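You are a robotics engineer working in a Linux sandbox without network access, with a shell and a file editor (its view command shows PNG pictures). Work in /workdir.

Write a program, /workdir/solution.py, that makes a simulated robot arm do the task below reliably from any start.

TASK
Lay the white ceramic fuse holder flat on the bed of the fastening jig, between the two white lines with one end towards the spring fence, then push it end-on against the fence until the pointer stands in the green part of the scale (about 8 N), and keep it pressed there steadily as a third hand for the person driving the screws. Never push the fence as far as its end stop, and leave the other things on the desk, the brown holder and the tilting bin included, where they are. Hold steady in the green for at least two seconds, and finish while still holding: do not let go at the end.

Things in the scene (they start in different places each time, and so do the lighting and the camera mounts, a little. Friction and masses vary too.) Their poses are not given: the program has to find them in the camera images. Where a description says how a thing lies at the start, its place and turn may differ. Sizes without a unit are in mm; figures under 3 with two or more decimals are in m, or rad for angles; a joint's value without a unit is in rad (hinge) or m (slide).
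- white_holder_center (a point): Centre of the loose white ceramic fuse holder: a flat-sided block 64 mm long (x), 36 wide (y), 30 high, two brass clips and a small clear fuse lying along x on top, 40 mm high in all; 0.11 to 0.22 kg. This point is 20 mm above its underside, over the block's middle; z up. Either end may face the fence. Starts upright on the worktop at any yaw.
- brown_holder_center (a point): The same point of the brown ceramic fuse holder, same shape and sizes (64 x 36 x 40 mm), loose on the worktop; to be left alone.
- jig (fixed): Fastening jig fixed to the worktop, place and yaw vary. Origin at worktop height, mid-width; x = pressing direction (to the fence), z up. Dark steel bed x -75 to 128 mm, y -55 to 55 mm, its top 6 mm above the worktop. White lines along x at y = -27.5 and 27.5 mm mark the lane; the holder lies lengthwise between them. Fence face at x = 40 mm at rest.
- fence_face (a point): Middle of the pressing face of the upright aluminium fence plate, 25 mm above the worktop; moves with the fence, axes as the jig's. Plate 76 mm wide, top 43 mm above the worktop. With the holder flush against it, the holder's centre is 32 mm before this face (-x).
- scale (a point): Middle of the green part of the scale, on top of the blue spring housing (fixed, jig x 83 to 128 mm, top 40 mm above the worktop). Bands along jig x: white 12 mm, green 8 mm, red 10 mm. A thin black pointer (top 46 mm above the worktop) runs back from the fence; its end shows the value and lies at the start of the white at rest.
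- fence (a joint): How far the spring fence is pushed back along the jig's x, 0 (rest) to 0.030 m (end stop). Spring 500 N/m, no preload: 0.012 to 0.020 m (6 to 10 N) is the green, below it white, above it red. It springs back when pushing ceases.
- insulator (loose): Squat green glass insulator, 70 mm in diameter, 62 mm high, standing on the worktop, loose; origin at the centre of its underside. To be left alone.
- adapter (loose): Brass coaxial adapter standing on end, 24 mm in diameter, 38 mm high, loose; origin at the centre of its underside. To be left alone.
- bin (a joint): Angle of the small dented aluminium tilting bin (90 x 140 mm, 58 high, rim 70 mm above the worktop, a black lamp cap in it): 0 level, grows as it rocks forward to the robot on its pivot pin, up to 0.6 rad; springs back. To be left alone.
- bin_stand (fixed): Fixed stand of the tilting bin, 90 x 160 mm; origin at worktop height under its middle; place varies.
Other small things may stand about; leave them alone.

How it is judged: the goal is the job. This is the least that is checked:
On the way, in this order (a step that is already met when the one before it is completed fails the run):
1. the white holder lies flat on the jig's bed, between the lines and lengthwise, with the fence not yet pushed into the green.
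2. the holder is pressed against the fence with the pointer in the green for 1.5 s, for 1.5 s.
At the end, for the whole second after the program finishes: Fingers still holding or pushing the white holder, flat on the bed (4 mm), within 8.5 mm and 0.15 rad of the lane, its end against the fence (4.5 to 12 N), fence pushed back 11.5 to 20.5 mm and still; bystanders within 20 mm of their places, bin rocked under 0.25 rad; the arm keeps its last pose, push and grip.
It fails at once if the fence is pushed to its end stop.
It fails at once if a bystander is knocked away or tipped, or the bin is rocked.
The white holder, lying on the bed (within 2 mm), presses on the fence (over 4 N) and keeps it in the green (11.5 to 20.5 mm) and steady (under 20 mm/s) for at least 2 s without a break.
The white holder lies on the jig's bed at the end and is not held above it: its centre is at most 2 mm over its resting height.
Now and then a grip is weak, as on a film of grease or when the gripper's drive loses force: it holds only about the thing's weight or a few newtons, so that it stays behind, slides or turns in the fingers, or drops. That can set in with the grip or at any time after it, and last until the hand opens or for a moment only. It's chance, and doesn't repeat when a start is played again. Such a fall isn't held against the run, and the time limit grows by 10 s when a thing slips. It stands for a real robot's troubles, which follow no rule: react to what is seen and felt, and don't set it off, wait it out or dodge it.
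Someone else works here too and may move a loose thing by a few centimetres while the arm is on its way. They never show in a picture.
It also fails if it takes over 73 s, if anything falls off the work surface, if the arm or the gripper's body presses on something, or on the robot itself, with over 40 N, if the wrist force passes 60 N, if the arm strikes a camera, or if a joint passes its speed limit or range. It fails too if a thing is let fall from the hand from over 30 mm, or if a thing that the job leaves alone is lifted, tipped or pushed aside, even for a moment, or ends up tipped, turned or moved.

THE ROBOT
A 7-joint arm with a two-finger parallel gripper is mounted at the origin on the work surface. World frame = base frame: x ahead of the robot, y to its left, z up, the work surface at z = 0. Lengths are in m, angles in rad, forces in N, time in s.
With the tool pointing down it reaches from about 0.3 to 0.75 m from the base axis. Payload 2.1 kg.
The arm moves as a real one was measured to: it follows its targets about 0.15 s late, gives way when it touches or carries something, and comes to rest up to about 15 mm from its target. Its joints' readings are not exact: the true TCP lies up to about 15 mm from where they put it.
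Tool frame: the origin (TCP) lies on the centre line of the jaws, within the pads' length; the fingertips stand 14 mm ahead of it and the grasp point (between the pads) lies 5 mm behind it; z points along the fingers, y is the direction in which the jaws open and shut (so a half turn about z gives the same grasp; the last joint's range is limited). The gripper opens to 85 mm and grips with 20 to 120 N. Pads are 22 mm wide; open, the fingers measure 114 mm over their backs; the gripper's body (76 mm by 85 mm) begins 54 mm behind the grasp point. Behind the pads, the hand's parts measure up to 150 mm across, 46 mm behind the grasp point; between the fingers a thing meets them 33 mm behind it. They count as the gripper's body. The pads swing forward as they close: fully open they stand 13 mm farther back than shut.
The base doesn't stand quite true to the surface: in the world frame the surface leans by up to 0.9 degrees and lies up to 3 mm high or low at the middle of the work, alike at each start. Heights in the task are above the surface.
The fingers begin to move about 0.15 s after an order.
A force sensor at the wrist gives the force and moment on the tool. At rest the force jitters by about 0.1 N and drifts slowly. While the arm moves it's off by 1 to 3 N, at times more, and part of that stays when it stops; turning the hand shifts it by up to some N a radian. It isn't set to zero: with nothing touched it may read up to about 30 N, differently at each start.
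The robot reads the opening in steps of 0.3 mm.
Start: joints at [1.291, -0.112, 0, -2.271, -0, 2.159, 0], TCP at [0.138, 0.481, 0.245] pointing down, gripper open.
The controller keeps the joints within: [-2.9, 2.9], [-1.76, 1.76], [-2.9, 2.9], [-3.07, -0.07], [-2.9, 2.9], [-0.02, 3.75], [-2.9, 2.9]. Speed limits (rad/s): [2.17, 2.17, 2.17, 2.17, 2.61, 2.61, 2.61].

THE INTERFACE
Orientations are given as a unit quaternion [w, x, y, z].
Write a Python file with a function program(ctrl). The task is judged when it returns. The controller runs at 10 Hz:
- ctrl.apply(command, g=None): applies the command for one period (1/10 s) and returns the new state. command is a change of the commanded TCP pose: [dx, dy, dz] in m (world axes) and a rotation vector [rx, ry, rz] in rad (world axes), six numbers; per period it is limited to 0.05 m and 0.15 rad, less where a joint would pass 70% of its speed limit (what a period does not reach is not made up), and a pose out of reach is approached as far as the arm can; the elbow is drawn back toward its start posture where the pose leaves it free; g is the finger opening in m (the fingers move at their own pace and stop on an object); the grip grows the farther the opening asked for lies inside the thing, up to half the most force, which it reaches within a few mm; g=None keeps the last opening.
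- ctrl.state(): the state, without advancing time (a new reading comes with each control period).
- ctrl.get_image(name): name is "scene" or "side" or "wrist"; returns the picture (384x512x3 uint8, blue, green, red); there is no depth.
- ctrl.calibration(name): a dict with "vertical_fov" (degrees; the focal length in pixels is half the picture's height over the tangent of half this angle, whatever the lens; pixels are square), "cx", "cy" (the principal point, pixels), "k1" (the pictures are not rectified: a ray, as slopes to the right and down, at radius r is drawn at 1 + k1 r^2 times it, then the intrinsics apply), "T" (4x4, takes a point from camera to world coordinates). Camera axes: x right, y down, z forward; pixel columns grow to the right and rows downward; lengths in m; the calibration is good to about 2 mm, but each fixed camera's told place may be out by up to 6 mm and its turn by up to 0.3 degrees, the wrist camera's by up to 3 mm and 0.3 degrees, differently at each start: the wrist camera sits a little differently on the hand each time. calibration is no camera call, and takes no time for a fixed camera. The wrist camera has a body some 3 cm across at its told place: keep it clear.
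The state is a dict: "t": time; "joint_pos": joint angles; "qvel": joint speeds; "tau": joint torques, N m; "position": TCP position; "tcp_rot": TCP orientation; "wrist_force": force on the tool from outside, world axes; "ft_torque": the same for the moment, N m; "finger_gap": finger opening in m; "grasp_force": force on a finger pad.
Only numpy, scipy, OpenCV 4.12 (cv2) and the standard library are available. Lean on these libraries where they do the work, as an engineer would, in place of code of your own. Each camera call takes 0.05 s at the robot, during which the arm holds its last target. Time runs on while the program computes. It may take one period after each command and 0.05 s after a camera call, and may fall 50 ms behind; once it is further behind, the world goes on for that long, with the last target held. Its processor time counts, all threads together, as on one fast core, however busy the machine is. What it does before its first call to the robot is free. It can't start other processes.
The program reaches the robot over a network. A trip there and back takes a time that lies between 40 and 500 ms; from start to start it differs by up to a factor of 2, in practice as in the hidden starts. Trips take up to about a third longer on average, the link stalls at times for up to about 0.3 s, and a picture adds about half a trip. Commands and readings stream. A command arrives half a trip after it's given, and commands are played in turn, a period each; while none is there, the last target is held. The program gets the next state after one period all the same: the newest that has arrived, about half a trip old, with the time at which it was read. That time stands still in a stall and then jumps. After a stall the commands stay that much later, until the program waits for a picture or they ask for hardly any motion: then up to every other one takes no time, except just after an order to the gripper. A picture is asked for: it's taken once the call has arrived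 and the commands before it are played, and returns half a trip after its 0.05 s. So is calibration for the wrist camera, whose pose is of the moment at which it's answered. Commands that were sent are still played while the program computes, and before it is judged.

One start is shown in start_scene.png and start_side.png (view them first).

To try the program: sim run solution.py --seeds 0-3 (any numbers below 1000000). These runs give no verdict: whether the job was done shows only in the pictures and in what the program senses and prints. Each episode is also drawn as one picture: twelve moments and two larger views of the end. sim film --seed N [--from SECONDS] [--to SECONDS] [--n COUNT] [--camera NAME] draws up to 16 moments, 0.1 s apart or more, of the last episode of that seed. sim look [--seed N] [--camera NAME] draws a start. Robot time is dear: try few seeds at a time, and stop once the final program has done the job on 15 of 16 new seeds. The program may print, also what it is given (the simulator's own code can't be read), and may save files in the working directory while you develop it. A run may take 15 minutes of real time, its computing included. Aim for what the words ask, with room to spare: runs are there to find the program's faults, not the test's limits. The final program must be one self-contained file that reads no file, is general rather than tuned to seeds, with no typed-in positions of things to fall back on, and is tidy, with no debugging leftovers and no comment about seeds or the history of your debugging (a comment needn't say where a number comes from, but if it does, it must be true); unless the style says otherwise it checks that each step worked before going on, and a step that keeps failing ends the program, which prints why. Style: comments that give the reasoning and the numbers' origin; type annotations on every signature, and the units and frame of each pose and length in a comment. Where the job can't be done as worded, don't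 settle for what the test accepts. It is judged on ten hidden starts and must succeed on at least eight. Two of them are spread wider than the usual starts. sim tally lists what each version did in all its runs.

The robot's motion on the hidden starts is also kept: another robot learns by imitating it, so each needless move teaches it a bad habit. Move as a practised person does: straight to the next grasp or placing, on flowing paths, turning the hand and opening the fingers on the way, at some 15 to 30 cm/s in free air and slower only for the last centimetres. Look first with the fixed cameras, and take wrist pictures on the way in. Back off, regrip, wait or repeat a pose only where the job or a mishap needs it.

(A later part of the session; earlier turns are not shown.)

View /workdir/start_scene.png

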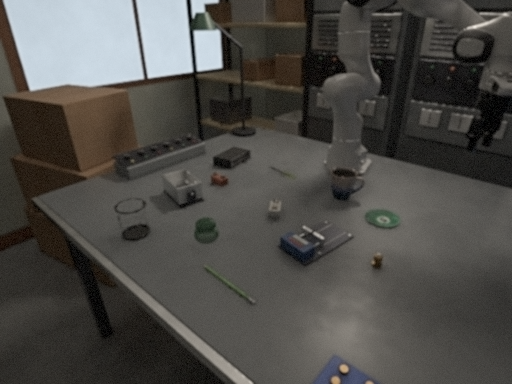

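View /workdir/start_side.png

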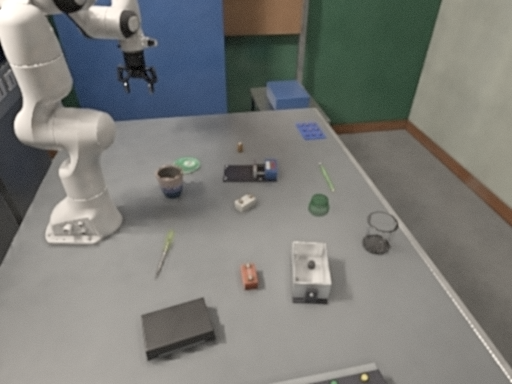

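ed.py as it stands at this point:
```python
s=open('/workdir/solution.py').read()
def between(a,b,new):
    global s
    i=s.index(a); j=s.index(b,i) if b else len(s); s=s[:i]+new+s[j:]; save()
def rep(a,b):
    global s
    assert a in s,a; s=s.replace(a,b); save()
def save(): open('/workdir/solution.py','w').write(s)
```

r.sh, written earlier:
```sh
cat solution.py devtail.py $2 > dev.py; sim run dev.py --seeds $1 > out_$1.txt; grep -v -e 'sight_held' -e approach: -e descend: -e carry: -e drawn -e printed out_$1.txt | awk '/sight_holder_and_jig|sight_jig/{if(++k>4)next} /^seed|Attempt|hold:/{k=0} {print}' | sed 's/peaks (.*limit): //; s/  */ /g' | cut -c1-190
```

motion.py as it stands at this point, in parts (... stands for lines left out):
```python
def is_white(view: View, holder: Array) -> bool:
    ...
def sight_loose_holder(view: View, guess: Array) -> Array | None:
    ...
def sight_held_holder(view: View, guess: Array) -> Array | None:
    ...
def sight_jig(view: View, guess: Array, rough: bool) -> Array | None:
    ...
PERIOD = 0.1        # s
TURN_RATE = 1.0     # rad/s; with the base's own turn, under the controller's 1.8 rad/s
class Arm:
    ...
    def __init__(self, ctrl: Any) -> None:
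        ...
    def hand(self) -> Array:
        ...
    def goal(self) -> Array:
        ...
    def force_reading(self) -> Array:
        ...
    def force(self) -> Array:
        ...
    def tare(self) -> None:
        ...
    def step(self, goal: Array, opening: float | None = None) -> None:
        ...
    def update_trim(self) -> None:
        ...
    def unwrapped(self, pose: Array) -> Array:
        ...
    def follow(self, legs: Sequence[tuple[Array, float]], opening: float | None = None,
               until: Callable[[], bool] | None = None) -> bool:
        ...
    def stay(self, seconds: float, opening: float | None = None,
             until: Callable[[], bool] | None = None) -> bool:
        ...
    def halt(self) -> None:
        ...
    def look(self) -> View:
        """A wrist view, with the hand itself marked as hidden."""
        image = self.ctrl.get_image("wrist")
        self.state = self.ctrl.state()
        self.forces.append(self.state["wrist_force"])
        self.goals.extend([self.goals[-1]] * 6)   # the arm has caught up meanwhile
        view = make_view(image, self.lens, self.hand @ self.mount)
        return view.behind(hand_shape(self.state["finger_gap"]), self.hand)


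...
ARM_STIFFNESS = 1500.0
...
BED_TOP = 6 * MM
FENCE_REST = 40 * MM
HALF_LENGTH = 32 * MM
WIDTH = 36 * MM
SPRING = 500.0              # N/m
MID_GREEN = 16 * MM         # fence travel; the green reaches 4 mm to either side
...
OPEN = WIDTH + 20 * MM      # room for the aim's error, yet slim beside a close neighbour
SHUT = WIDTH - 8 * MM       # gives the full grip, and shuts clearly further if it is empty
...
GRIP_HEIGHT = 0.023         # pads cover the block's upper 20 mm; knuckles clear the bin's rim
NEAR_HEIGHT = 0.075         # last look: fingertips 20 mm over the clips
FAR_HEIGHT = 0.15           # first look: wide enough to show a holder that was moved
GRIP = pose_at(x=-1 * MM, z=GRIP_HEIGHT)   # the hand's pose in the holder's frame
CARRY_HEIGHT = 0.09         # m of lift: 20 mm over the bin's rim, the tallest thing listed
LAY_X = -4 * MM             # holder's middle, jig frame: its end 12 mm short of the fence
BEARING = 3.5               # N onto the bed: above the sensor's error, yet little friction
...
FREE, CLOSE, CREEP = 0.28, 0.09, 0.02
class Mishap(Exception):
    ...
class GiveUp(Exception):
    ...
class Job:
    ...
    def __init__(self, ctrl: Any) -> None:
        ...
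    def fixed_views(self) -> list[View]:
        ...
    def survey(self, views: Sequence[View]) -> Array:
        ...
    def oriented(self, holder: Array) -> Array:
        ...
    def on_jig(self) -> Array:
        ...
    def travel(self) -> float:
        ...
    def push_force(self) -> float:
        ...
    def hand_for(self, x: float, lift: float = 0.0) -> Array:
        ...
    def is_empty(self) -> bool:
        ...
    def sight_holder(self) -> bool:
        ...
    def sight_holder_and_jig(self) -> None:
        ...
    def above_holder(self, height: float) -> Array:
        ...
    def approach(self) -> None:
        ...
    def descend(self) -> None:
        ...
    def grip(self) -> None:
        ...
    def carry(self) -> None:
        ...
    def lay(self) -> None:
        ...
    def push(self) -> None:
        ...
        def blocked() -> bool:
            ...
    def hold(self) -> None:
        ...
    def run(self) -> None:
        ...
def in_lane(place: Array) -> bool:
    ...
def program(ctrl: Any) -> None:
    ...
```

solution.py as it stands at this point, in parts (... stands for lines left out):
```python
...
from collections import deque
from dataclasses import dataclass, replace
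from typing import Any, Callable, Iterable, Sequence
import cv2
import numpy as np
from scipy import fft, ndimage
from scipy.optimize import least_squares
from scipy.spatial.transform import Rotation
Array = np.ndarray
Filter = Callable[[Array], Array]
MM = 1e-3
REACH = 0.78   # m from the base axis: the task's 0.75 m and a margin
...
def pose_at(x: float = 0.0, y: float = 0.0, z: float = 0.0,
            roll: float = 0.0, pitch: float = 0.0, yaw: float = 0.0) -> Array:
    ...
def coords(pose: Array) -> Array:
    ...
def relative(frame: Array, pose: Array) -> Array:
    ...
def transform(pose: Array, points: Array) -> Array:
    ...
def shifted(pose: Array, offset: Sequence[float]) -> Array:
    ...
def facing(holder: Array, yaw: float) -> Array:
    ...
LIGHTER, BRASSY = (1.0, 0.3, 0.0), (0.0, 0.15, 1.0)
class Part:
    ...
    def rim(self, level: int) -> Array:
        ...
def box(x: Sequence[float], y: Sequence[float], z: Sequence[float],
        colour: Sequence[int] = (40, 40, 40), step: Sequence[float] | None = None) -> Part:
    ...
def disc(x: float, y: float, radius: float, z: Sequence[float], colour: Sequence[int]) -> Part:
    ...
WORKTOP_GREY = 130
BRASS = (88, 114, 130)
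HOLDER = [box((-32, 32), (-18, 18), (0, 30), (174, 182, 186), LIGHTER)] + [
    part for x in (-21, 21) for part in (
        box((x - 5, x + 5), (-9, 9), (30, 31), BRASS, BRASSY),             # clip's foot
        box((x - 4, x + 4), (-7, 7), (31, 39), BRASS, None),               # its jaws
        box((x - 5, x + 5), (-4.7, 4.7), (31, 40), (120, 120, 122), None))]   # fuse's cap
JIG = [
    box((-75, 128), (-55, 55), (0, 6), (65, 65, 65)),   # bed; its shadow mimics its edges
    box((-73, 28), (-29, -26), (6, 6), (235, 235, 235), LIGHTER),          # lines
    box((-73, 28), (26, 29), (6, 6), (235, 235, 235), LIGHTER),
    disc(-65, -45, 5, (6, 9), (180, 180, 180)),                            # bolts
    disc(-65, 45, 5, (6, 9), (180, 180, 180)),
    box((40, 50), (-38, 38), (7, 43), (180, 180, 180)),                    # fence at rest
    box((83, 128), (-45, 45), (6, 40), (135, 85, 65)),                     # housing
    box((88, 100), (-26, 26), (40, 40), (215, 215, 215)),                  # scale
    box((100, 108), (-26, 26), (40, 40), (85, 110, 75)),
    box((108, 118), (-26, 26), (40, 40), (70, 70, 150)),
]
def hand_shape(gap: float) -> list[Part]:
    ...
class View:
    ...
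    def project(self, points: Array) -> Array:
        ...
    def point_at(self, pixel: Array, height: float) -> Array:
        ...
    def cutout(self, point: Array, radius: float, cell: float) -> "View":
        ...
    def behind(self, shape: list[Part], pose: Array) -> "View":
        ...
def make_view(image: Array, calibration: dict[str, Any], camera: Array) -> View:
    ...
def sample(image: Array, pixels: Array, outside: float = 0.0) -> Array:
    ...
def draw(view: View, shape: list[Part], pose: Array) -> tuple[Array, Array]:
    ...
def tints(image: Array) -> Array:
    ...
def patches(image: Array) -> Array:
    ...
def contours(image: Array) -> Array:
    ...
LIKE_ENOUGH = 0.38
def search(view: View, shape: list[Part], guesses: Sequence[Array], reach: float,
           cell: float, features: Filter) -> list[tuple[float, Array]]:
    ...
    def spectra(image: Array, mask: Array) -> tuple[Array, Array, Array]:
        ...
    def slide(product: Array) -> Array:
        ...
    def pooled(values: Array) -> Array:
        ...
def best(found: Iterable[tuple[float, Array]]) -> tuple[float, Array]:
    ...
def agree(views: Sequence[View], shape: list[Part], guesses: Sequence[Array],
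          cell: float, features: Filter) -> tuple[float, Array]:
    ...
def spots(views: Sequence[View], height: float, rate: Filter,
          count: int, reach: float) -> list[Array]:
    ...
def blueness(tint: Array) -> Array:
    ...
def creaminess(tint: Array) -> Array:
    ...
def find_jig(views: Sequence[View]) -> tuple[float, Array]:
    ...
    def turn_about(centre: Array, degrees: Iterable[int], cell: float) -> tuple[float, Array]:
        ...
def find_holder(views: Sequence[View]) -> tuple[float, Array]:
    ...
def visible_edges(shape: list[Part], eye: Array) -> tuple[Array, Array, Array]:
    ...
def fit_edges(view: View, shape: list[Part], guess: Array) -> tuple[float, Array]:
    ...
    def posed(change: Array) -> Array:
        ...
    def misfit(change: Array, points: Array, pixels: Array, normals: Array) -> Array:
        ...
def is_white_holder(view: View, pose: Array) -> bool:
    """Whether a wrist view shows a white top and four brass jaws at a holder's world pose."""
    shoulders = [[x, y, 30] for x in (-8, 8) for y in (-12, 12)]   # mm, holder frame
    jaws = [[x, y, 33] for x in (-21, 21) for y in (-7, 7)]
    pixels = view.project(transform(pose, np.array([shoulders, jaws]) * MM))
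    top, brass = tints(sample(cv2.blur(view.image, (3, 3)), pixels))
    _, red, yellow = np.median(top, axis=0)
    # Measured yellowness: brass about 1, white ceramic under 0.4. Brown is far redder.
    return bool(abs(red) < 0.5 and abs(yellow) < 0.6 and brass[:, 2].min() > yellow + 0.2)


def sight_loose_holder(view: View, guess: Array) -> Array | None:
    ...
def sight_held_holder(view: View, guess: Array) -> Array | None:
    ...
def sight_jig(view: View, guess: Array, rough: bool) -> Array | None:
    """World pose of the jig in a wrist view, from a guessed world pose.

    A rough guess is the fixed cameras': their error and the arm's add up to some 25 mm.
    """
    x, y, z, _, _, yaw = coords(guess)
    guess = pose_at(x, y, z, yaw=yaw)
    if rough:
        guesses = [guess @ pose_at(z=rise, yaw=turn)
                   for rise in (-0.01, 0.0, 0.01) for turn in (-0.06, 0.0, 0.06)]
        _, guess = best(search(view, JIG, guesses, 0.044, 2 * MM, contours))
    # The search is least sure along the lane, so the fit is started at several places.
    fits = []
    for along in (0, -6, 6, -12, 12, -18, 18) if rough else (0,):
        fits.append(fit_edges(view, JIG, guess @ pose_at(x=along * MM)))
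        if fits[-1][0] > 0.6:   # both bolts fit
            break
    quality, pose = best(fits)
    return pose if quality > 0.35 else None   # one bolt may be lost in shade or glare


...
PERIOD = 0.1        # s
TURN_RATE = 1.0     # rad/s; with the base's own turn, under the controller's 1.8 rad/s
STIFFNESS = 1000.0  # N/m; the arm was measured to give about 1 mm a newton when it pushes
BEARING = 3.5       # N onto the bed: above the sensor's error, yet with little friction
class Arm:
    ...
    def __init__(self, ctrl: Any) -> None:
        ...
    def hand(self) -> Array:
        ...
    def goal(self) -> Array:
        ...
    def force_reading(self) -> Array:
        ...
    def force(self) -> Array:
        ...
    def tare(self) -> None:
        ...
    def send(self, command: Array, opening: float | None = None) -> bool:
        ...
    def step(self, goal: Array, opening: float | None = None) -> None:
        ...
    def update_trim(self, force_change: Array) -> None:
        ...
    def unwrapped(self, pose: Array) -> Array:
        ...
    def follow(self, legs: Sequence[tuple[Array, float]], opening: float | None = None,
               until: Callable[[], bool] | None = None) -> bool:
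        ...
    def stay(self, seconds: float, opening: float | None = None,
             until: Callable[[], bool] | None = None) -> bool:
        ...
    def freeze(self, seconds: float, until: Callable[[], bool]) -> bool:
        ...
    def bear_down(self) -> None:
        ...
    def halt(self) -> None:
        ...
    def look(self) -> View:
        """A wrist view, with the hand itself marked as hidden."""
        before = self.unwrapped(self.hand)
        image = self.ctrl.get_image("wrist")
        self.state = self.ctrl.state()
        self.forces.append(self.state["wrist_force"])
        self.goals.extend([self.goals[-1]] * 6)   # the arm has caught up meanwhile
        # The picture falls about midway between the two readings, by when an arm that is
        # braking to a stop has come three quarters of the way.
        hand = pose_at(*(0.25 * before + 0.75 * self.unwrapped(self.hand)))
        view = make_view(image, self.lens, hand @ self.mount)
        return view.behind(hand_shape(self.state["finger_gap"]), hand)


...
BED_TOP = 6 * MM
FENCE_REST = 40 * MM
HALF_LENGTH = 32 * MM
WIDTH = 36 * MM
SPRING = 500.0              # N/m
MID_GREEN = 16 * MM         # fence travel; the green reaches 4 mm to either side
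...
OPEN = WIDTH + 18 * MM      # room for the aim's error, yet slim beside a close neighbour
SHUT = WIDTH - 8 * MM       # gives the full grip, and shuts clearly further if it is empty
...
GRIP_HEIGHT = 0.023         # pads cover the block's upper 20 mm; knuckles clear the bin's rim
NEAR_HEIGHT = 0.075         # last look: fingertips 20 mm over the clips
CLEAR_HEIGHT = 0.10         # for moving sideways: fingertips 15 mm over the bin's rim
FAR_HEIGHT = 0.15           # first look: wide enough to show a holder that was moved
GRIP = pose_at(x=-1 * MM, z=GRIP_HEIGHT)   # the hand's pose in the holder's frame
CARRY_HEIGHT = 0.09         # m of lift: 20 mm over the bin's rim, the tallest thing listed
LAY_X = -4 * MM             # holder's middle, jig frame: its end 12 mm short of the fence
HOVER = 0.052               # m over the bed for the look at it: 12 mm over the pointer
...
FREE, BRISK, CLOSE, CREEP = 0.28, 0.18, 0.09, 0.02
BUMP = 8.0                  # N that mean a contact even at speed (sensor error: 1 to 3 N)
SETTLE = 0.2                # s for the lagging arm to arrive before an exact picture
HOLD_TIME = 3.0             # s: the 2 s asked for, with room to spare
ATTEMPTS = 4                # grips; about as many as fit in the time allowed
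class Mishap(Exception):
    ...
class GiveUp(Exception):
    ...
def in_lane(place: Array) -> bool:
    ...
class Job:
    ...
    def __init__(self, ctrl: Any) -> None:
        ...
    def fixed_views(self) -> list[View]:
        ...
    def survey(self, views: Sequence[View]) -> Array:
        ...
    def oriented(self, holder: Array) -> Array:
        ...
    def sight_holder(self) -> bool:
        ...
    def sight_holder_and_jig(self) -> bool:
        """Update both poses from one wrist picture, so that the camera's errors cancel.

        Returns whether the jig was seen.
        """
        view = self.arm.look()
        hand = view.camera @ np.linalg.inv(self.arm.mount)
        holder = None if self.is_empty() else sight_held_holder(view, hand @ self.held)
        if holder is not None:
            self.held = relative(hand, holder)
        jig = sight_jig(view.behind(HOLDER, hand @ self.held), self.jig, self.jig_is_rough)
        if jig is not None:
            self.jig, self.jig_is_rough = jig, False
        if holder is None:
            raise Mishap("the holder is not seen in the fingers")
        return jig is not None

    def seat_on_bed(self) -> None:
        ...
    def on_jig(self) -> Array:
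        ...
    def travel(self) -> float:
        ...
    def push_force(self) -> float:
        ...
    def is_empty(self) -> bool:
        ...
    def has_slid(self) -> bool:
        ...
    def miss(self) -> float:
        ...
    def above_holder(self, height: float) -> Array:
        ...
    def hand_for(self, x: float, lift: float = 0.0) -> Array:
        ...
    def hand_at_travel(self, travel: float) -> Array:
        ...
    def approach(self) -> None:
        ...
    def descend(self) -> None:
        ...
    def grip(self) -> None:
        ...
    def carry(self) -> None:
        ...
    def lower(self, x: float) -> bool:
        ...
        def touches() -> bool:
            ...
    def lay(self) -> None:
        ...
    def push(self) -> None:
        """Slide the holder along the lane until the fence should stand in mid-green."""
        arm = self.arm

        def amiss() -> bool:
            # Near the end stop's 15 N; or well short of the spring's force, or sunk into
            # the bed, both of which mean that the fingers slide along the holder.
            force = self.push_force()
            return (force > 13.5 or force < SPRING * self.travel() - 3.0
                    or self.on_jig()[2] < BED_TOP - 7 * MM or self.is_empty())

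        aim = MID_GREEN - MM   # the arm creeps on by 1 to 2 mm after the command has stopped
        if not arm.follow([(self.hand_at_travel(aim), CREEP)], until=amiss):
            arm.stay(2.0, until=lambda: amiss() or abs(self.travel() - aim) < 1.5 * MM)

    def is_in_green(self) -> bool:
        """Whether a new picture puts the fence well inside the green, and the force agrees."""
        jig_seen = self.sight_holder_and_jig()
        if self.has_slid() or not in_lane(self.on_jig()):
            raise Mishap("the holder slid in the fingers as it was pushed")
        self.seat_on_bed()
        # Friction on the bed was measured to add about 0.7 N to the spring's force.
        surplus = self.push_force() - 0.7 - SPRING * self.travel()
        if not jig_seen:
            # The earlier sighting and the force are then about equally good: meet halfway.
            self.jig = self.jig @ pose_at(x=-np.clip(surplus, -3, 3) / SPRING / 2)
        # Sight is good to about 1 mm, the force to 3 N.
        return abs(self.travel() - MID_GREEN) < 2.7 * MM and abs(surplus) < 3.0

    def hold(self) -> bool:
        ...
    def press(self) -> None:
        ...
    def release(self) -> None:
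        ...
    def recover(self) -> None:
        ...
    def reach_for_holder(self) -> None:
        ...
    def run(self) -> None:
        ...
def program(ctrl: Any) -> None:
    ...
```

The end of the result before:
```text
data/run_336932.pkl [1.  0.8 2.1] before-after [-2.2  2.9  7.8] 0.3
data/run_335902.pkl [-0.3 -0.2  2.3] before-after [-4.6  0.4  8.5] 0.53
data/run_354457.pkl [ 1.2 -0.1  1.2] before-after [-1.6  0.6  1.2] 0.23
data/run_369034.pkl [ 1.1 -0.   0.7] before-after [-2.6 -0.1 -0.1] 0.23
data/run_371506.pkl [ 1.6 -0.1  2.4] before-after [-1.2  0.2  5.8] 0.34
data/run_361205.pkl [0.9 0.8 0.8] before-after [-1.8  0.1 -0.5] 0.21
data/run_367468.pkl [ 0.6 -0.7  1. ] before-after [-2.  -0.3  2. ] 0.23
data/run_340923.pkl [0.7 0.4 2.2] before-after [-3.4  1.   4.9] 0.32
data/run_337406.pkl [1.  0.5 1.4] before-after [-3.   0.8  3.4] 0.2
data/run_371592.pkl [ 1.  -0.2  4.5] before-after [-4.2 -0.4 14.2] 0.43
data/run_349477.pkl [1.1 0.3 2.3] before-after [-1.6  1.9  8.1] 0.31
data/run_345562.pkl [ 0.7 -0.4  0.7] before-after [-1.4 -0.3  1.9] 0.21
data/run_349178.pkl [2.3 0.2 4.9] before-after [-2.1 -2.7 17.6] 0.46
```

```bash
cd /workdir; python3 - <<'E'
from ed import *
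rep("        before = self.unwrapped(self.hand)\n        image","        image")
between("        # The picture falls about midway","\n\n# ------",'''        view = make_view(image, self.lens, self.hand @ self.mount)
        return view.behind(hand_shape(self.state["finger_gap"]), self.hand)
''')
rep('"""A wrist view, with the hand itself marked as hidden."""','"""A wrist view with the hand marked as hidden; its pose is exact only at rest."""')
rep('''        view = self.arm.look()
        hand = view.camera @ np.linalg.inv(self.arm.mount)
''','''        view = self.arm.look()
        hand = self.arm.hand
''')
rep("> 0.6:   # both bolts fit","> 0.85:   # both lines and both bolts fit")
rep('''        aim = MID_GREEN - MM   # the arm creeps on by 1 to 2 mm after the command has stopped
''','''        # Stop short: the arm creeps on by about 2 mm after the command has come to rest.
        aim = MID_GREEN - np.sign(MID_GREEN - self.travel()) * MM
''')
rep("< 2.7 * MM and","< 3 * MM and")
E
sed -n '/^class Arm/,$p' solution.py
```

```text
class Arm:
    """Streams smooth paths to the controller and trims away the arm's steady error."""

    def __init__(self, ctrl: Any) -> None:
        self.ctrl = ctrl
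        # Asked once, at rest: later camera poses follow from the hand's without a call.
        self.lens = ctrl.calibration("wrist")
        self.state = ctrl.state()
        self.mount = relative(self.hand, self.lens["T"])   # camera pose, hand frame
        self.sent = self.hand                              # commanded world pose
        self.goals = deque([coords(self.hand)] * 6, maxlen=6)   # as coords, newest last
        self.trim = np.zeros(6)                            # commanded less goal, as coords
        self.forces = deque([self.state["wrist_force"]], maxlen=3)
        self.zero = self.force_reading
        self.on_bed = False   # whether to bear down with BEARING in place of keeping a height

    @property
    def hand(self) -> Array:
        """World pose of the hand by the joints' readings."""
        pose = pose_at(*self.state["position"])
        pose[:3, :3] = Rotation.from_quat(self.state["tcp_rot"], scalar_first=True).as_matrix()
        return pose @ pose_at(roll=np.pi)

    @property
    def goal(self) -> Array:
        """World pose that the hand was last asked to take."""
        return pose_at(*self.goals[-1])

    @property
    def force_reading(self) -> Array:
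        """Wrist force (N, world axes), the median of three against jolts."""
        return np.median(self.forces, axis=0)

    @property
    def force(self) -> Array:
        """Force on the hand (N, world axes) since the sensor was tared."""
        return self.force_reading - self.zero

    def tare(self) -> None:
        """Take the present force as none; call with the hand at rest and touching nothing."""
        self.zero = self.state["wrist_force"]

    def send(self, command: Array, opening: float | None = None) -> bool:
        """Command a world pose and an opening (m) for a period; True if a new reading came."""
        turn = Rotation.from_matrix(command[:3, :3] @ self.sent[:3, :3].T).as_rotvec()
        before = self.state["t"]
        self.state = self.ctrl.apply(np.r_[command[:3, 3] - self.sent[:3, 3], turn], opening)
        self.sent = command
        fresh = self.state["t"] > before   # a stalled link repeats the old reading
        if fresh:
            self.forces.append(self.state["wrist_force"])
        return fresh

    def step(self, goal: Array, opening: float | None = None) -> None:
        """Head for a world pose for one period, with a finger opening (m) if given."""
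        self.goals.append(self.unwrapped(goal))
        force = self.force
        if self.send(pose_at(*(self.goals[-1] + self.trim)), opening):
            self.update_trim(self.force - force)

    def update_trim(self, force_change: Array) -> None:
        """Work against joint friction, and against the give under a load (N, world axes)."""
        # Readings trail the goals by about 3 periods, so only what lies outside the goals
        # of 2 to 5 periods ago is error. With that delay a gain of 0.15 barely overshoots.
        past, actual = np.array(self.goals)[:4], self.unwrapped(self.hand)
        error = np.clip(actual, past.min(0), past.max(0)) - actual
        # Errors at speed are mostly gone on arrival, so they count for little.
        speed = np.linalg.norm(past[-1, :3] - past[0, :3]) / (3 * PERIOD)
        gain = 0.15 / (1 + (speed / 0.12) ** 4)
        if self.on_bed:
            # Against the spring the hand makes only half of each step, so error counts
            # double along the lane; across it, it would mostly strain against friction.
            ahead = self.goal[:2, 0]
            error[:2] = 0.5 * error[:2] + 1.5 * (error[:2] @ ahead) * ahead
            error[2] = (self.force[2] - BEARING) / STIFFNESS
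            self.trim[:2] -= 0.7 * force_change[:2] / STIFFNESS   # under 1, lest it overshoot
        most = np.repeat([5 * MM, 0.02], 3)   # m, rad; bounds the wind-up if the hand is stuck
        self.trim = np.clip(self.trim + gain * np.clip(error, -most, most), -6 * most, 6 * most)

    def unwrapped(self, pose: Array) -> Array:
        """A world pose as coords (m, rad), its yaw within half a turn of the last goal's."""
        values = coords(pose)
        values[5] = np.unwrap([self.goals[-1][5], values[5]])[1]
        return values

    def follow(self, legs: Sequence[tuple[Array, float]], opening: float | None = None,
               until: Callable[[], bool] | None = None) -> bool:
        """Flow through legs of (world pose, speed in m/s); True if until cut it short."""
        knots = np.array([self.goals[-1]] + [coords(pose) for pose, _ in legs])
        knots[:, 5] = np.unwrap(knots[:, 5])
        moves = np.diff(knots, axis=0)
        spans = np.maximum(np.linalg.norm(moves[:, :3], axis=1) / [speed for _, speed in legs],
                           np.linalg.norm(moves[:, 3:], axis=1) / TURN_RATE)
        times = np.r_[0.0, np.cumsum(spans + 1e-6)]
        # A moving mean over 0.5 s eases start and stop, and rounds the corners.
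        clock = np.arange(-PERIOD, times[-1] + 3 * PERIOD, PERIOD)
        path = np.stack([np.interp(clock, times, values) for values in knots.T], axis=1)
        for values in ndimage.uniform_filter1d(path, 5, axis=0, mode="nearest"):
            self.step(pose_at(*values), opening)
            if until is not None and until():
                return True
        return False

    def stay(self, seconds: float, opening: float | None = None,
             until: Callable[[], bool] | None = None) -> bool:
        """Keep the goal for a time, with a finger opening (m); True if until cut it short."""
        for _ in range(round(seconds / PERIOD)):
            self.step(self.goal, opening)
            if until is not None and until():
                return True
        return False

    def freeze(self, seconds: float, until: Callable[[], bool]) -> bool:
        """Keep the command itself, untrimmed, for a time; True if until cut it short."""
        end = self.state["t"] + seconds
        while self.state["t"] < end:
            if self.send(self.sent) and until():
                return True
        return False

    def bear_down(self) -> None:
        """From the height now reached, press on the bed with BEARING."""
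        for goal in self.goals:
            goal[2] = self.hand[2, 3]
        self.trim[2] -= BEARING / STIFFNESS
        self.on_bed = True

    def halt(self) -> None:
        """Give up the rest of a move: the goal becomes the pose that the hand has now."""
        self.goals.extend([self.unwrapped(self.hand)] * 6)

    def look(self) -> View:
        """A wrist view with the hand marked as hidden; its pose is exact only at rest."""
        image = self.ctrl.get_image("wrist")
        self.state = self.ctrl.state()
        self.forces.append(self.state["wrist_force"])
        self.goals.extend([self.goals[-1]] * 6)   # the arm has caught up meanwhile
        view = make_view(image, self.lens, self.hand @ self.mount)
        return view.behind(hand_shape(self.state["finger_gap"]), self.hand)


# ------------------------------------------------------------------------------- job

# From the task; lengths in m, places in the jig's frame.
BED_TOP = 6 * MM
FENCE_REST = 40 * MM
HALF_LENGTH = 32 * MM
WIDTH = 36 * MM
SPRING = 500.0              # N/m
MID_GREEN = 16 * MM         # fence travel; the green reaches 4 mm to either side

# Finger openings, m.
OPEN = WIDTH + 18 * MM      # room for the aim's error, yet slim beside a close neighbour
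SHUT = WIDTH - 8 * MM       # gives the full grip, and shuts clearly further if it is empty

# Heights of the TCP above the holder's underside, m.
GRIP_HEIGHT = 0.023         # pads cover the block's upper 20 mm; knuckles clear the bin's rim
NEAR_HEIGHT = 0.075         # last look: fingertips 20 mm over the clips
CLEAR_HEIGHT = 0.10         # for moving sideways: fingertips 15 mm over the bin's rim
FAR_HEIGHT = 0.15           # first look: wide enough to show a holder that was moved
GRIP = pose_at(x=-1 * MM, z=GRIP_HEIGHT)   # the hand's pose in the holder's frame

CARRY_HEIGHT = 0.09         # m of lift: 20 mm over the bin's rim, the tallest thing listed
LAY_X = -4 * MM             # holder's middle, jig frame: its end 12 mm short of the fence
HOVER = 0.052               # m over the bed for the look at it: 12 mm over the pointer

# Speeds, m/s.
FREE, BRISK, CLOSE, CREEP = 0.28, 0.18, 0.09, 0.02

BUMP = 8.0                  # N that mean a contact even at speed (sensor error: 1 to 3 N)
SETTLE = 0.2                # s for the lagging arm to arrive before an exact picture
HOLD_TIME = 3.0             # s: the 2 s asked for, with room to spare
ATTEMPTS = 4                # grips; about as many as fit in the time allowed


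class Mishap(Exception):
    """A step went wrong in a way that a new grip may mend."""


class GiveUp(Exception):
    """The job cannot go on."""


def in_lane(place: Array) -> bool:
    """Whether a holder at these coords (m, rad, jig frame) lies flat and along the lane."""
    x, y, z = place[:3]
    # Between the lines there are 8 mm of room to either side of the holder.
    return bool(-0.04 < x < 0.035 and abs(y) < 6 * MM and abs(z - BED_TOP) < 6 * MM
                and np.abs(place[3:]).max() < 0.1)


class Job:
    """The steps of the job, and what is known of the things between them."""

    def __init__(self, ctrl: Any) -> None:
        self.ctrl = ctrl
        self.arm = Arm(ctrl)
        views = self.fixed_views()
        score, self.jig = find_jig(views)       # world pose
        if score < LIKE_ENOUGH:
            raise GiveUp("the fixed cameras do not show the jig")
        self.jig_is_rough = True                # until the wrist camera has seen it
        self.holder = self.survey(views)        # world pose when last seen loose
        self.held = np.linalg.inv(GRIP)         # the holder's pose in the hand's frame
        self.in_air = False                     # whether the holder has been lifted

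    # What is seen and felt.

    def fixed_views(self) -> list[View]:
        """New pictures from both fixed cameras."""
        lenses = {name: self.ctrl.calibration(name) for name in ("side", "scene")}
        return [make_view(self.ctrl.get_image(name), lens, lens["T"])
                for name, lens in lenses.items()]

    def survey(self, views: Sequence[View]) -> Array:
        """World pose of the white holder by the fixed cameras."""
        uprights = [part for part in JIG if part.heights[1] > 0.02]   # fence and housing
        score, holder = find_holder([view.behind(uprights, self.jig) for view in views])
        if score < LIKE_ENOUGH:
            raise GiveUp("the fixed cameras do not show the white holder standing upright")
        return self.oriented(holder)

    def oriented(self, holder: Array) -> Array:
        """The holder's world pose with that end ahead which is to face the fence.

        Heading halfway between the jig's yaw and straight out from the base keeps both
        the turn in the air and the last joint's angle small.
        """
        x, y = holder[:2, 3] / np.linalg.norm(holder[:2, 3]) + self.jig[:2, 0]
        return facing(holder, np.arctan2(y, x))

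    def sight_holder(self) -> bool:
        """Update the loose holder's pose from a wrist picture; False if it is not seen."""
        holder = sight_loose_holder(self.arm.look(), self.holder)
        if holder is None:
            return False
        # Keep the end that was chosen, unless the last joint would turn beyond 2.5 rad.
        outward = holder[:2, 0] @ holder[:2, 3] / np.linalg.norm(holder[:2, 3])
        self.holder = holder if outward > np.cos(2.5) else self.oriented(holder)
        return True

    def sight_holder_and_jig(self) -> bool:
        """Update both poses from one wrist picture, so that the camera's errors cancel.

        Returns whether the jig was seen.
        """
        view = self.arm.look()
        hand = self.arm.hand
        holder = None if self.is_empty() else sight_held_holder(view, hand @ self.held)
        if holder is not None:
            self.held = relative(hand, holder)
        jig = sight_jig(view.behind(HOLDER, hand @ self.held), self.jig, self.jig_is_rough)
        if jig is not None:
            self.jig, self.jig_is_rough = jig, False
        if holder is None:
            raise Mishap("the holder is not seen in the fingers")
        return jig is not None

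    def seat_on_bed(self) -> None:
        """Move the holder's pose along the line of sight, where it is least sure, to the bed."""
        sight = transform(self.held, np.array([0, 0, 0.03])) - self.arm.mount[:3, 3]
        self.held = shifted(self.held, sight * (BED_TOP - self.on_jig()[2]) / sight[2])

    def on_jig(self) -> Array:
        """The gripped holder's place and turn in the jig's frame, as coords (m, rad)."""
        return coords(relative(self.jig, self.arm.hand @ self.held))

    def travel(self) -> float:
        """How far (m) the gripped holder's end stands beyond the fence's rest position."""
        return self.on_jig()[0] + HALF_LENGTH - FENCE_REST

    def push_force(self) -> float:
        """Force (N) with which the hand pushes along the lane."""
        return float(-self.arm.force @ self.jig[:3, 0])

    def is_empty(self) -> bool:
        """Whether the fingers have shut further than the holder would let them."""
        return self.arm.state["finger_gap"] < WIDTH - 4 * MM

    def has_slid(self) -> bool:
        """Whether the holder was last seen too far out of the grip to be pushed in it."""
        return bool(np.abs((self.held @ GRIP)[:3, 3]).max() > 9 * MM)

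    def miss(self) -> float:
        """How far (m) the hand's goal lies to the side of the loose holder's grip."""
        return float(np.linalg.norm((self.holder @ GRIP - self.arm.goal)[:2, 3]))

    # Where the hand has to be.

    def above_holder(self, height: float) -> Array:
        """World pose of the hand, ready to grip, at a height (m) over the holder's underside."""
        return shifted(self.holder @ GRIP, (0, 0, height - GRIP_HEIGHT))

    def hand_for(self, x: float, lift: float = 0.0) -> Array:
        """World pose of the hand with the holder's middle at jig x, lift over the bed (m)."""
        return self.jig @ pose_at(x=x, z=BED_TOP + lift) @ np.linalg.inv(self.held)

    def hand_at_travel(self, travel: float) -> Array:
        """World pose of the hand that slides the holder to a fence travel (m)."""
        pose = self.hand_for(FENCE_REST + travel - HALF_LENGTH)
        pose[2, 3] = self.arm.goal[2, 3]   # the height is left to the bearing force
        return pose

    # The steps.

    def approach(self) -> None:
        """Swing to above the holder, turning and setting the fingers on the way."""
        start, end = self.arm.goals[-1], self.arm.unwrapped(self.above_holder(FAR_HEIGHT))
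        # Turn the way that keeps the hand's yaw within half a turn of straight outward,
        # as the last joint's range demands.
        end[5] = np.unwrap([np.arctan2(end[1], end[0]), end[5]])[1]
        # Bow the line outward where it would pass nearer than 0.38 m to the base.
        middle = (start[:2] + end[:2]) / 2
        bow = np.r_[middle * max(0.38 / np.linalg.norm(middle) - 1, 0), np.zeros(4)]
        self.arm.follow([(pose_at(*(start + u * (end - start) + 4 * u * (1 - u) * bow)), FREE)
                         for u in np.linspace(0.125, 1, 8)], OPEN)
        if not self.sight_holder():
            raise Mishap("the wrist camera does not show the holder where it was")

    def descend(self) -> None:
        """Come down to just over the holder and look again; follow it if it was moved."""
        for _ in range(3):
            legs = [(self.above_holder(NEAR_HEIGHT), BRISK)]
            if self.miss() > 0.015:
                legs.insert(0, (self.above_holder(CLEAR_HEIGHT), BRISK))
            self.arm.follow(legs, OPEN)
            self.arm.stay(SETTLE)
            if not self.sight_holder():
                break
            if self.miss() < 0.015:
                return
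        raise Mishap("the holder is no longer under the hand")

    def grip(self) -> None:
        """Put the open fingers round the holder and shut them."""
        arm, target = self.arm, self.holder @ GRIP
        arm.tare()
        # Sideways errors are taken out by 60 mm, before the fingertips reach the clips.
        height = min(relative(self.holder, arm.goal)[2, 3], 0.06)
        legs = [(self.above_holder(height), CLOSE), (target, CLOSE)]
        if arm.follow(legs, OPEN, until=lambda: np.linalg.norm(arm.force) > BUMP):
            arm.halt()
            raise Mishap("the fingers met something on the way down")
        arm.stay(0.8, until=lambda: np.linalg.norm(relative(target, arm.hand)[:3, 3]) < 4 * MM
                 or np.linalg.norm(arm.force) > BUMP)
        if np.linalg.norm(arm.force) > BUMP:
            arm.halt()
            raise Mishap("the fingers stand on something")
        firm = arm.stay(1.2, SHUT, until=lambda: arm.state["grasp_force"] > 25)
        if not firm or abs(arm.state["finger_gap"] - WIDTH) > 4 * MM:
            raise Mishap("the fingers did not shut firmly on the holder's sides")
        # The pads centre and square the holder; the rest of its pose stays as it lay.
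        x, _, z, _, pitch, _ = coords(relative(arm.hand, self.holder))
        self.held = pose_at(x=x, z=z, pitch=pitch)

    def carry(self) -> None:
        """Lift the holder over its neighbours, bring it above the lane and look at both."""
        arm = self.arm
        self.in_air = True
        legs = [(shifted(arm.goal, (0, 0, CARRY_HEIGHT)), BRISK),
                (self.hand_for(LAY_X, CARRY_HEIGHT - BED_TOP), FREE),
                (self.hand_for(LAY_X, HOVER), BRISK)]
        if arm.follow(legs, until=self.is_empty) or arm.stay(SETTLE, until=self.is_empty):
            raise Mishap("the holder slipped out of the fingers")
        self.sight_holder_and_jig()
        if self.jig_is_rough:
            # Farther forward the holder hides less of the bed, and glare lies elsewhere.
            arm.follow([(self.hand_for(LAY_X + 0.025, HOVER + 0.01), CLOSE)])
            self.sight_holder_and_jig()
        if self.jig_is_rough:
            raise GiveUp("the wrist camera does not show the jig's bed")

    def lower(self, x: float) -> bool:
        """Lower the holder into the lane at jig x (m); True once it is felt to touch."""
        arm = self.arm
        arm.tare()
        # Get into line above the fence if it is near, else on the way down.
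        in_line = HOVER if self.travel() > -6 * MM else 0.025
        legs = [(self.hand_for(x, in_line), CLOSE), (self.hand_for(x, 0.005), CLOSE),
                (self.hand_for(x, -0.018), CREEP)]

        def touches() -> bool:
            # While the arm brakes the sensor errs by up to 3 N; at a creep it does not.
            return arm.force[2] > (2.0 if self.on_jig()[2] < BED_TOP + 3 * MM else BUMP)

        arm.follow(legs, until=lambda: touches() or self.is_empty())
        self.in_air = False
        return touches() and not self.is_empty()

    def lay(self) -> None:
        """Lay the holder in the lane, short of the fence."""
        if not self.lower(LAY_X) or not in_lane(self.on_jig()) or self.has_slid():
            self.arm.halt()
            raise Mishap("the holder did not come to lie in the lane in a good grip")

    def push(self) -> None:
        """Slide the holder along the lane until the fence should stand in mid-green."""
        arm = self.arm

        def amiss() -> bool:
            # Near the end stop's 15 N; or well short of the spring's force, or sunk into
            # the bed, both of which mean that the fingers slide along the holder.
            force = self.push_force()
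            return (force > 13.5 or force < SPRING * self.travel() - 3.0
                    or self.on_jig()[2] < BED_TOP - 7 * MM or self.is_empty())

        # Stop short: the arm creeps on by about 2 mm after the command has come to rest.
        aim = MID_GREEN - np.sign(MID_GREEN - self.travel()) * MM
        if not arm.follow([(self.hand_at_travel(aim), CREEP)], until=amiss):
            arm.stay(2.0, until=lambda: amiss() or abs(self.travel() - aim) < 1.5 * MM)

    def is_in_green(self) -> bool:
        """Whether a new picture puts the fence well inside the green, and the force agrees."""
        jig_seen = self.sight_holder_and_jig()
        if self.has_slid() or not in_lane(self.on_jig()):
            raise Mishap("the holder slid in the fingers as it was pushed")
        self.seat_on_bed()
        # Friction on the bed was measured to add about 0.7 N to the spring's force.
        surplus = self.push_force() - 0.7 - SPRING * self.travel()
        if not jig_seen:
            # The earlier sighting and the force are then about equally good: meet halfway.
            self.jig = self.jig @ pose_at(x=-np.clip(surplus, -3, 3) / SPRING / 2)
        # Sight is good to about 1 mm, the force to 3 N.
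        return abs(self.travel() - MID_GREEN) < 3 * MM and abs(surplus) < 3.0

    def hold(self) -> bool:
        """Keep still for HOLD_TIME; False if the fence is not in the green, or leaves it."""
        arm = self.arm
        end = arm.state["t"] + HOLD_TIME
        while self.is_in_green():
            if arm.state["t"] > end:
                return True
            # Look again in a second, or at once if the force falls off as in a slip.
            force = self.push_force()
            arm.freeze(1.0, until=lambda: self.push_force() < force - 2.0)
        return False

    def press(self) -> None:
        """Push the fence into the green and hold it there; push on after a small slip."""
        self.arm.bear_down()
        for _ in range(4):
            self.push()
            if self.hold():
                return
        raise Mishap("the fence does not stay in the green")

    def release(self) -> None:
        """Open the fingers, but only once the holder is supported and the spring slack."""
        arm = self.arm
        gripping = abs(arm.state["finger_gap"] - WIDTH) < 4 * MM
        if self.in_air or arm.on_bed or gripping:
            if gripping and self.in_air:
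                self.lower(LAY_X - 0.015)   # its seat in the grip is unknown: more room
            elif gripping and arm.on_bed and self.travel() > 0:
                arm.follow([(self.hand_at_travel(-2 * MM), 2 * CREEP)])
                arm.stay(1.0, until=lambda: self.push_force() < 1.5)
            # Whether it fell or was set down, it lies about under the hand.
            x, y, _, _, _, yaw = coords(arm.hand @ self.held)
            z = self.jig[2, 3] + BED_TOP if in_lane(self.on_jig()) else self.holder[2, 3]
            self.holder = pose_at(x, y, z, yaw=yaw)
        if gripping:
            arm.halt()
        self.in_air = arm.on_bed = False
        arm.stay(1.0, OPEN, until=lambda: arm.state["finger_gap"] > OPEN - 2 * MM)

    def recover(self) -> None:
        """Let go, find the holder again and get the open hand ready to grip it."""
        arm = self.arm
        self.release()
        seen = self.sight_holder()
        x, y, height, _, _, yaw = coords(relative(self.holder, arm.hand))
        if seen and abs(x) < HALF_LENGTH and abs(y) < 6 * MM and abs(yaw) < 0.15:
            return   # it is still between or right under the fingers
        if height < CLEAR_HEIGHT - 0.01:
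            arm.follow([(shifted(arm.goal, (0, 0, CLEAR_HEIGHT - height)), BRISK)])
            seen = seen or self.sight_holder()
        if not seen:
            self.holder = self.survey(self.fixed_views())
            self.approach()
        self.descend()

    def reach_for_holder(self) -> None:
        """Bring the hand over the holder, and learn on the way how the arm's readings err."""
        surveyed = self.holder
        self.approach()
        self.descend()
        # The arm errs much the same at the jig. More than its 15 mm and the fixed
        # cameras' 7 mm or so means that the holder was moved, and tells nothing.
        error = (self.holder - surveyed)[:3, 3]
        if np.linalg.norm(error[:2]) > 0.022:
            error[:2] = 0
        self.jig = shifted(self.jig, error)

    def run(self) -> None:
        """Do the steps in turn; after a mishap, go on from a new grip."""
        for attempt in range(ATTEMPTS):
            try:
                if attempt == 0:
                    self.reach_for_holder()
                else:
                    self.recover()
                self.grip()
                if self.jig_is_rough or not in_lane(self.on_jig()):
                    self.carry()
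                    self.lay()
                self.press()
                print(f"Holding: fence at {self.travel() / MM:.1f} mm, "
                      f"pushing with {self.push_force():.1f} N.")
                return
            except Mishap as mishap:
                print(f"Attempt {attempt + 1}: {mishap}.")
        raise GiveUp(f"{ATTEMPTS} attempts have failed")


def program(ctrl: Any) -> None:
    """Do the job, and return with the holder still pressed against the fence."""
    try:
        Job(ctrl).run()
    except GiveUp as reason:
        print(f"Stopped: {reason}.")
```

```bash
cd /workdir; python3 - <<'E'
from ed import *
rep('''    # Measured yellowness: brass''','''    brass = brass[sample(view.hidden, pixels, 255)[1] == 0]   # a finger may hide a clip
    # Measured yellowness: brass''')
rep("return bool(abs(red) < 0.5 and abs(yellow) < 0.6 and brass[:, 2].min() > yellow + 0.2)","return bool(abs(red) < 0.5 and abs(yellow) < 0.6\n                and len(brass) >= 2 and brass[:, 2].min() > yellow + 0.2)")
rep("a white top and four brass jaws","a white top and brass jaws")
between("    def lower(self","    def push(self",'''    def lower(self, x: float, doubt: float) -> bool:
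        """Lower the holder into the lane at jig x (m); True once it is felt to touch.

        It creeps from doubt (m) above the bed, the most that its height may be out by.
        """
        arm = self.arm
        arm.tare()
        # Get into line above the fence if it is near, else on the way down.
        in_line = HOVER if self.travel() > -6 * MM else 0.025
        legs = [(self.hand_for(x, in_line), CLOSE), (self.hand_for(x, doubt), CLOSE),
                (self.hand_for(x, -0.018), CREEP)]

        def touches() -> bool:
            # While the arm brakes the sensor errs by up to 3 N, at a creep by about 1 N.
            creeping = self.on_jig()[2] < BED_TOP + doubt - 2 * MM
            return self.is_empty() or arm.force[2] > (2.0 if creeping else BUMP)

        touched = arm.follow(legs, until=touches) or arm.stay(0.5, until=touches)
        self.in_air = False
        return touched and not self.is_empty()

    def lay(self) -> None:
        """Lay the holder in the lane, short of the fence."""
        if self.has_slid():
            raise Mishap("the holder has slid in the fingers on the way")
        if not self.lower(LAY_X, 5 * MM) or not in_lane(self.on_jig()):
            self.arm.halt()
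            raise Mishap("the holder did not come to lie flat in the lane")

''')
between("    def release(self","    def recover(self",'''    def release(self) -> None:
        """Open the fingers, but only once the holder is supported and the spring slack."""
        arm = self.arm
        if not self.is_empty():
            if self.in_air:
                # How it hangs is unknown, so it gets more room from the fence and the bed.
                self.held = np.linalg.inv(GRIP)
                self.lower(LAY_X - 0.015, 0.025)
            elif arm.on_bed and self.travel() > 0:
                arm.follow([(self.hand_at_travel(-2 * MM), 2 * CREEP)])
                arm.stay(1.0, until=lambda: self.push_force() < 1.5)
            arm.halt()
        # Whether it fell or was set down, it lies about under the hand.
        x, y, _, _, _, yaw = coords(arm.hand @ self.held)
        over_bed = np.abs(self.on_jig()[:2]).max() < 0.055
        self.holder = pose_at(x, y, self.jig[2, 3] + BED_TOP * over_bed, yaw=yaw)
        self.in_air = arm.on_bed = False
        arm.stay(1.0, OPEN, until=self.is_open)

''')
rep("        self.release()\n        seen","        if not self.is_open():\n            self.release()\n        seen")
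rep("    def has_slid(self)",'''    def is_open(self) -> bool:
        """Whether the fingers are as wide as they are set to go round the holder."""
        return self.arm.state["finger_gap"] > OPEN - 2 * MM

    def has_slid(self)''')
rep("        if seen and abs(x) < HALF_LENGTH and abs(y) < 6 * MM and abs(yaw) < 0.15:\n            return   # it is still between or right under the fingers",
"        if seen and abs(x) < HALF_LENGTH and abs(y) < 6 * MM and abs(yaw) < 0.15 and not bumped:\n            return   # it is still between or right under the fingers")
rep("        if not self.is_open():\n            self.release()\n","        bumped = self.is_open()   # or lost from sight; either way, start from above\n        if not bumped:\n            self.release()\n")
rep("        bumped = self.is_open()   # or lost from sight; either way, start from above\n        if not bumped:\n","        was_shut = not self.is_open()\n        if was_shut:\n")
rep("if seen and abs(x) < HALF_LENGTH and abs(y) < 6 * MM and abs(yaw) < 0.15 and not bumped:","if was_shut and seen and abs(x) < HALF_LENGTH and abs(y) < 6 * MM and abs(yaw) < 0.15:")
E
cat > inject.py <<'E'

# ---- dev only: emulate grip faults by overriding the opening
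_I={'n':0,'g':None,'done':False}
def _apply(s,cmd,g=None):
    mode={'336932':'behind','361205':'drop','340923':'push'}[f"{s.c.calibration('side')['T'][0,3]*1e6:.0f}"]
    if g is not None: _I['g']=g
    g=_I['g']
    if _I['n'] and g==OPEN: _I['done']=True
    if not _I['done']:
        if _ph[0]==('push' if mode=='push' else 'carry') or _I['n']: _I['n']+=1
        n=_I['n']
        if mode=='behind' and 1<=n<=6: g=.039
        if mode=='drop' and 10<=n<=12: g=.039
        if mode=='push' and n>=18: g=.03595
    return s.c.apply(cmd,g)
_C.apply=_apply
E
for s in 5 11 13; do bash r.sh $s inject.py; done
```

```text
seed 5: ran (27.17 s, 1.4 s of it while the program computed)
 {'wrist_N': 9.12, 'joint_speed': 0.26}
 sight_loose_holder [ 502.6 -249.2 -3.6 0.1 -0.9 -1053.4] s0.55 s0.65 e0.79 0.07s
 sight_loose_holder [ 500.4 -245.8 -1.4 0.3 -1.3 -1040.6] s0.60 s0.61 e0.66 0.07s
 7.8 grip: err [ 2. 1. 1. 10. 3. -7.] F [0.2 0.2 0.2] g 34.9 55 held [ 1. 0. -24. 0. -2. 0.]
 Attempt 1: the holder slipped out of the fingers.
 9.3 release: err [ 7. 1. -4. 14. -7. 12.] F [0.1 1.8 0.4] g 54.1 0 onjig [ 5.8 -338.6 85.5 14.3 -10.1 -696.9] Fx 0.1
 sight_loose_holder None s0.52 s0.49 e0.68 s0.58 s0.49 e0.68 0.21s
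 sight_loose_holder [ 504.7 -246.5 -0.9 0.1 -0.8 -1022.3] s0.63 s0.66 e0.81 0.07s
 sight_loose_holder [ 509.1 -249.4 -0.9 0.1 -0.1 -1006.8] s0.63 s0.63 e0.23 0.07s
 12.8 recover: err [ -6. 2. 3. -19. 13. -8.] F [ 0.3 0.2 -0.7] g 54.1 0 onjig [ -2.6 -424.5 54.2 -18.7 9.9 -873. ] Fx -0.3
 14.6 grip: err [ 2. -1. 3. 2. -4. -4.] F [ 0. 0.1 -0.7] g 34.9 63 held [ -1. 0. -26. 0. 4. 0.]
 sight_jig [ 567.1 180.8 4.3 0.1 -0.1 -178.5] s0.33 e1.00 0.07s
 17.7 sight_holder_and_jig: err [-1. 1. -4. 11. 6. -2.] F [-0.1 0.5 -2.3] g 34.9 63 held [ -7. -0. -27. 0. 4. -0.] onjig [-9.7 -5.8 47.7 10.7 6.5 19.8] Fx 0.2
 19.3 lay: err [ 0. -3. 10. -8. -2. 28.] F [-1. -0. 3.9] g 34.9 64 onjig [-3. -3. 3.9 -8.4 -2.5 27.6] Fx 0.9
 21.9 push: err [-1. 1. 0. -2. 6. -3.] F [-8. 0.8 4.2] g 34.9 63 onjig [21.7 1.1 4.4 -2. 6.1 -3.4] Fx 8.0
 sight_jig [ 566. 180.6 4.2 0.6 -1.3 -181.3] e0.89 0.03s
 22.1 sight_holder_and_jig: err [ 0. 1. 0. -1. 6. -3.] F [-8.1 1.1 4.1] g 34.9 63 held [ -7. -0. -27. 0. 4. -0.] onjig [23.7 1.6 4.6 -1.6 7.3 0.3] Fx 8.1
 25.8 hold: err [ 0. 1. 0. -1. 7. -3.] F [-8.8 0.9 4.3] g 34.9 63 onjig [23.5 1.7 6. -1.7 7.8 1. ] Fx 8.8
 Holding: fence at 15.5 mm, pushing with 8.8 N.
 log 336932
1 run
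seed 11: ran (26.33 s, 1.39 s of it while the program computed)
 {'wrist_N': 10.0, 'joint_speed': 0.4}
 sight_loose_holder [ 454.1 -156. -2. -0.3 -0.8 -227.4] s0.60 s0.66 e0.73 0.07s
 sight_loose_holder [ 452.3 -151.8 -0.1 0. -1.2 -214.9] s0.66 s0.65 e0.59 0.07s
 7.2 grip: err [ 1. 0. 1. 4. -5. -3.] F [ 0.1 -0.1 -0. ] g 34.9 62 held [ 0. 0. -24. 0. 5. 0.]
 Attempt 1: the holder slipped out of the fingers.
 9.3 release: err [ 4. 4. -3. 24. -22. 20.] F [0.5 0.1 0.1] g 54.1 0 onjig [ -9.7 -65.7 86.8 24.2 -20.9 61.2] Fx -0.4
 sight_loose_holder None s0.34 s0.28 e0.17 s0.56 s0.46 e0.22 0.27s
 sight_loose_holder [ 519.5 -57.9 1. 0. -0.8 -142.7] s0.65 s0.68 e0.77 0.06s
 sight_loose_holder [ 522. -56.9 1.5 0. -1.5 -157.5] s0.61 s0.63 e0.57 0.08s
 12.9 recover: err [ -5. -2. 1. -12. 14. 32.] F [-0.2 -0.3 -0.7] g 54.1 0 onjig [ -19.9 -212.4 53.5 -11.9 17.4 291. ] Fx 0.1
 14.8 grip: err [ 2. -0. 4. -0. -7. 0.] F [ 0.2 -0.2 0.3] g 34.6 63 held [ -1. 0. -27. 0. 7. 0.]
 sight_jig [ 617.5 126.2 4.7 0.2 -0.2 -387.1] s0.76 e0.97 0.06s
 17.2 sight_holder_and_jig: err [ 2. 4. -4. 31. -1. -11.] F [-0. 0.5 -1.7] g 34.6 63 held [ -3. 0. -24. -0. 7. -0.] onjig [ -7.8 6.1 51. 30.8 -0.5 -24.9] Fx 0.2
 18.5 lay: err [ -3. 0. 8. -8. 18. -12.] F [ 0.1 -0.1 2.9] g 34.6 64 onjig [ -7.5 -1.4 7.4 -8.3 17.6 -12.1] Fx -0.1
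 21.0 push: err [-0. 2. 0. -8. -0. 4.] F [-8. 4.1 4.6] g 34.6 64 onjig [21.9 1.5 7.4 -8.4 -0.3 4.1] Fx 9.0
 sight_jig [ 616.6 125.5 4. 0.8 -1.4 -384.1] e0.97 0.03s
 21.2 sight_holder_and_jig: err [ 1. 1. 0. -6. 1. 4.] F [-8.1 4.7 4.5] g 34.6 64 held [ -2. 0. -26. -0. 7. -0.] onjig [24.5 2.2 6.8 -6.7 2.4 0.7] Fx 9.3
 24.9 hold: err [ 1. 1. 0. -4. 3. 4.] F [-8.2 4.7 4.2] g 34.6 64 onjig [25.7 2.1 6. -5. 3.8 1.3] Fx 9.4
 Holding: fence at 17.7 mm, pushing with 9.4 N.
 log 361205
1 run
seed 13: ran (26.61 s, 0.96 s of it while the program computed)
 {'wrist_N': 11.03, 'joint_speed': 0.27}; upsets: ['white_holder was moved 32 mm at 3.6 s']
 sight_loose_holder [ 521.7 -243.7 -2.2 -0.9 -0.9 -580.7] s0.64 s0.63 e0.59 0.08s
 sight_loose_holder [ 518.7 -239.7 1.7 0.3 -1. -575.2] s0.68 s0.63 e0.37 0.07s
 7.6 grip: err [ 2. -0. 2. 7. -2. 5.] F [-0.4 -0.2 -0.1] g 34.9 50 held [ -1. 0. -25. 0. 2. 0.]
 sight_jig [ 583.5 75.6 6.6 0.1 -0.1 -198.6] s0.33 e0.98 0.07s
 10.4 sight_holder_and_jig: err [-6. 0. -3. 5. 9. 14.] F [-0.8 0.2 -2.4] g 34.6 64 held [ -3. 1. -23. 0. 2. -0.] onjig [-24.6 0.8 52.1 5.3 9.3 20.9] Fx 0.8
 11.9 lay: err [-1. 0. 10. 0. -2. 1.] F [-0.3 -0. 2.9] g 34.6 65 onjig [-5. 0.1 6. 0.1 -2.2 1. ] Fx 0.3
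 14.8 push: err [-1. -0. -0. -7. 11. -7.] F [-7.9 1.7 3.1] g 35.9 5 onjig [21.8 -0.4 6. -6.8 11.3 -6.6] Fx 8.1
 sight_jig [ 583.3 75.3 5.6 0.6 -1.3 -196.7] e0.89 0.02s
 15.1 sight_holder_and_jig: err [ 4. -1. 0. -5. 7. -2.] F [-7.9 1.5 3. ] g 35.9 3 held [-11. 1. -23. 0. 2. 0.] onjig [18.1 -0.3 7.4 -5.1 7.9 -3.6] Fx 8.0
 15.1 hold: err [ 4. -1. 0. -5. 7. -2.] F [-7.9 1.5 3. ] g 35.9 3 onjig [18.1 -0.3 7.4 -5.1 7.9 -3.6] Fx 8.0
 Attempt 1: the holder slid in the fingers as it was pushed.
 16.6 release: err [-0. 1. 0. 2. -6. 1.] F [-0. 0. 2.2] g 53.8 0 onjig [13.8 0.4 7.3 0.7 -5.1 0.3] Fx 0.0
 sight_loose_holder [ 589.7 74.2 10.9 0.3 -1.5 -197.5] s0.58 s0.60 e0.52 0.07s
 16.8 recover: err [-0. 1. 0. 2. -6. 1.] F [0.3 0.1 2.1] g 54.1 0 onjig [13.9 0.4 7.3 0.8 -5.4 0.3] Fx -0.3
 18.8 grip: err [1. 0. 0. 3. 1. 6.] F [-0.3 -0.2 0. ] g 34.9 52 held [ -0. 0. -23. 0. -1. 0.]
 21.2 push: err [-1. -1. 0. -3. 3. -6.] F [-9.1 0.5 5.1] g 34.9 64 onjig [22. -1.7 5.7 -2.9 2.8 -6.3] Fx 9.0
 sight_jig [ 582.1 75.7 5.7 0.5 -1. -197.7] e0.95 0.03s
 21.5 sight_holder_and_jig: err [ 0. -2. 1. -4. 6. -7.] F [-9.4 0.5 5. ] g 34.9 64 held [ -1. 1. -22. 0. -1. -0.] onjig [24.5 -1. 6.9 -4.3 5.8 -6. ] Fx 9.3
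 sight_jig [ 581.7 75.7 5.6 0.5 -1. -197.6] e0.97 0.02s
 22.7 sight_holder_and_jig: err [ 1. -2. 1. -5. 7. -7.] F [-10.1 0.4 4.8] g 34.9 64 held [ -0. 1. -23. 0. -1. -0.] onjig [25.6 -1.1 5.7 -4.8 7. -6.3] Fx 10.0
 25.2 hold: err [ 1. -2. 1. -5. 7. -7.] F [-10.3 0.6 4.8] g 34.9 64 onjig [25.5 -1.2 6. -4.8 7. -6.4] Fx 10.2
 Holding: fence at 17.5 mm, pushing with 10.2 N.
 log 340923
1 run
```

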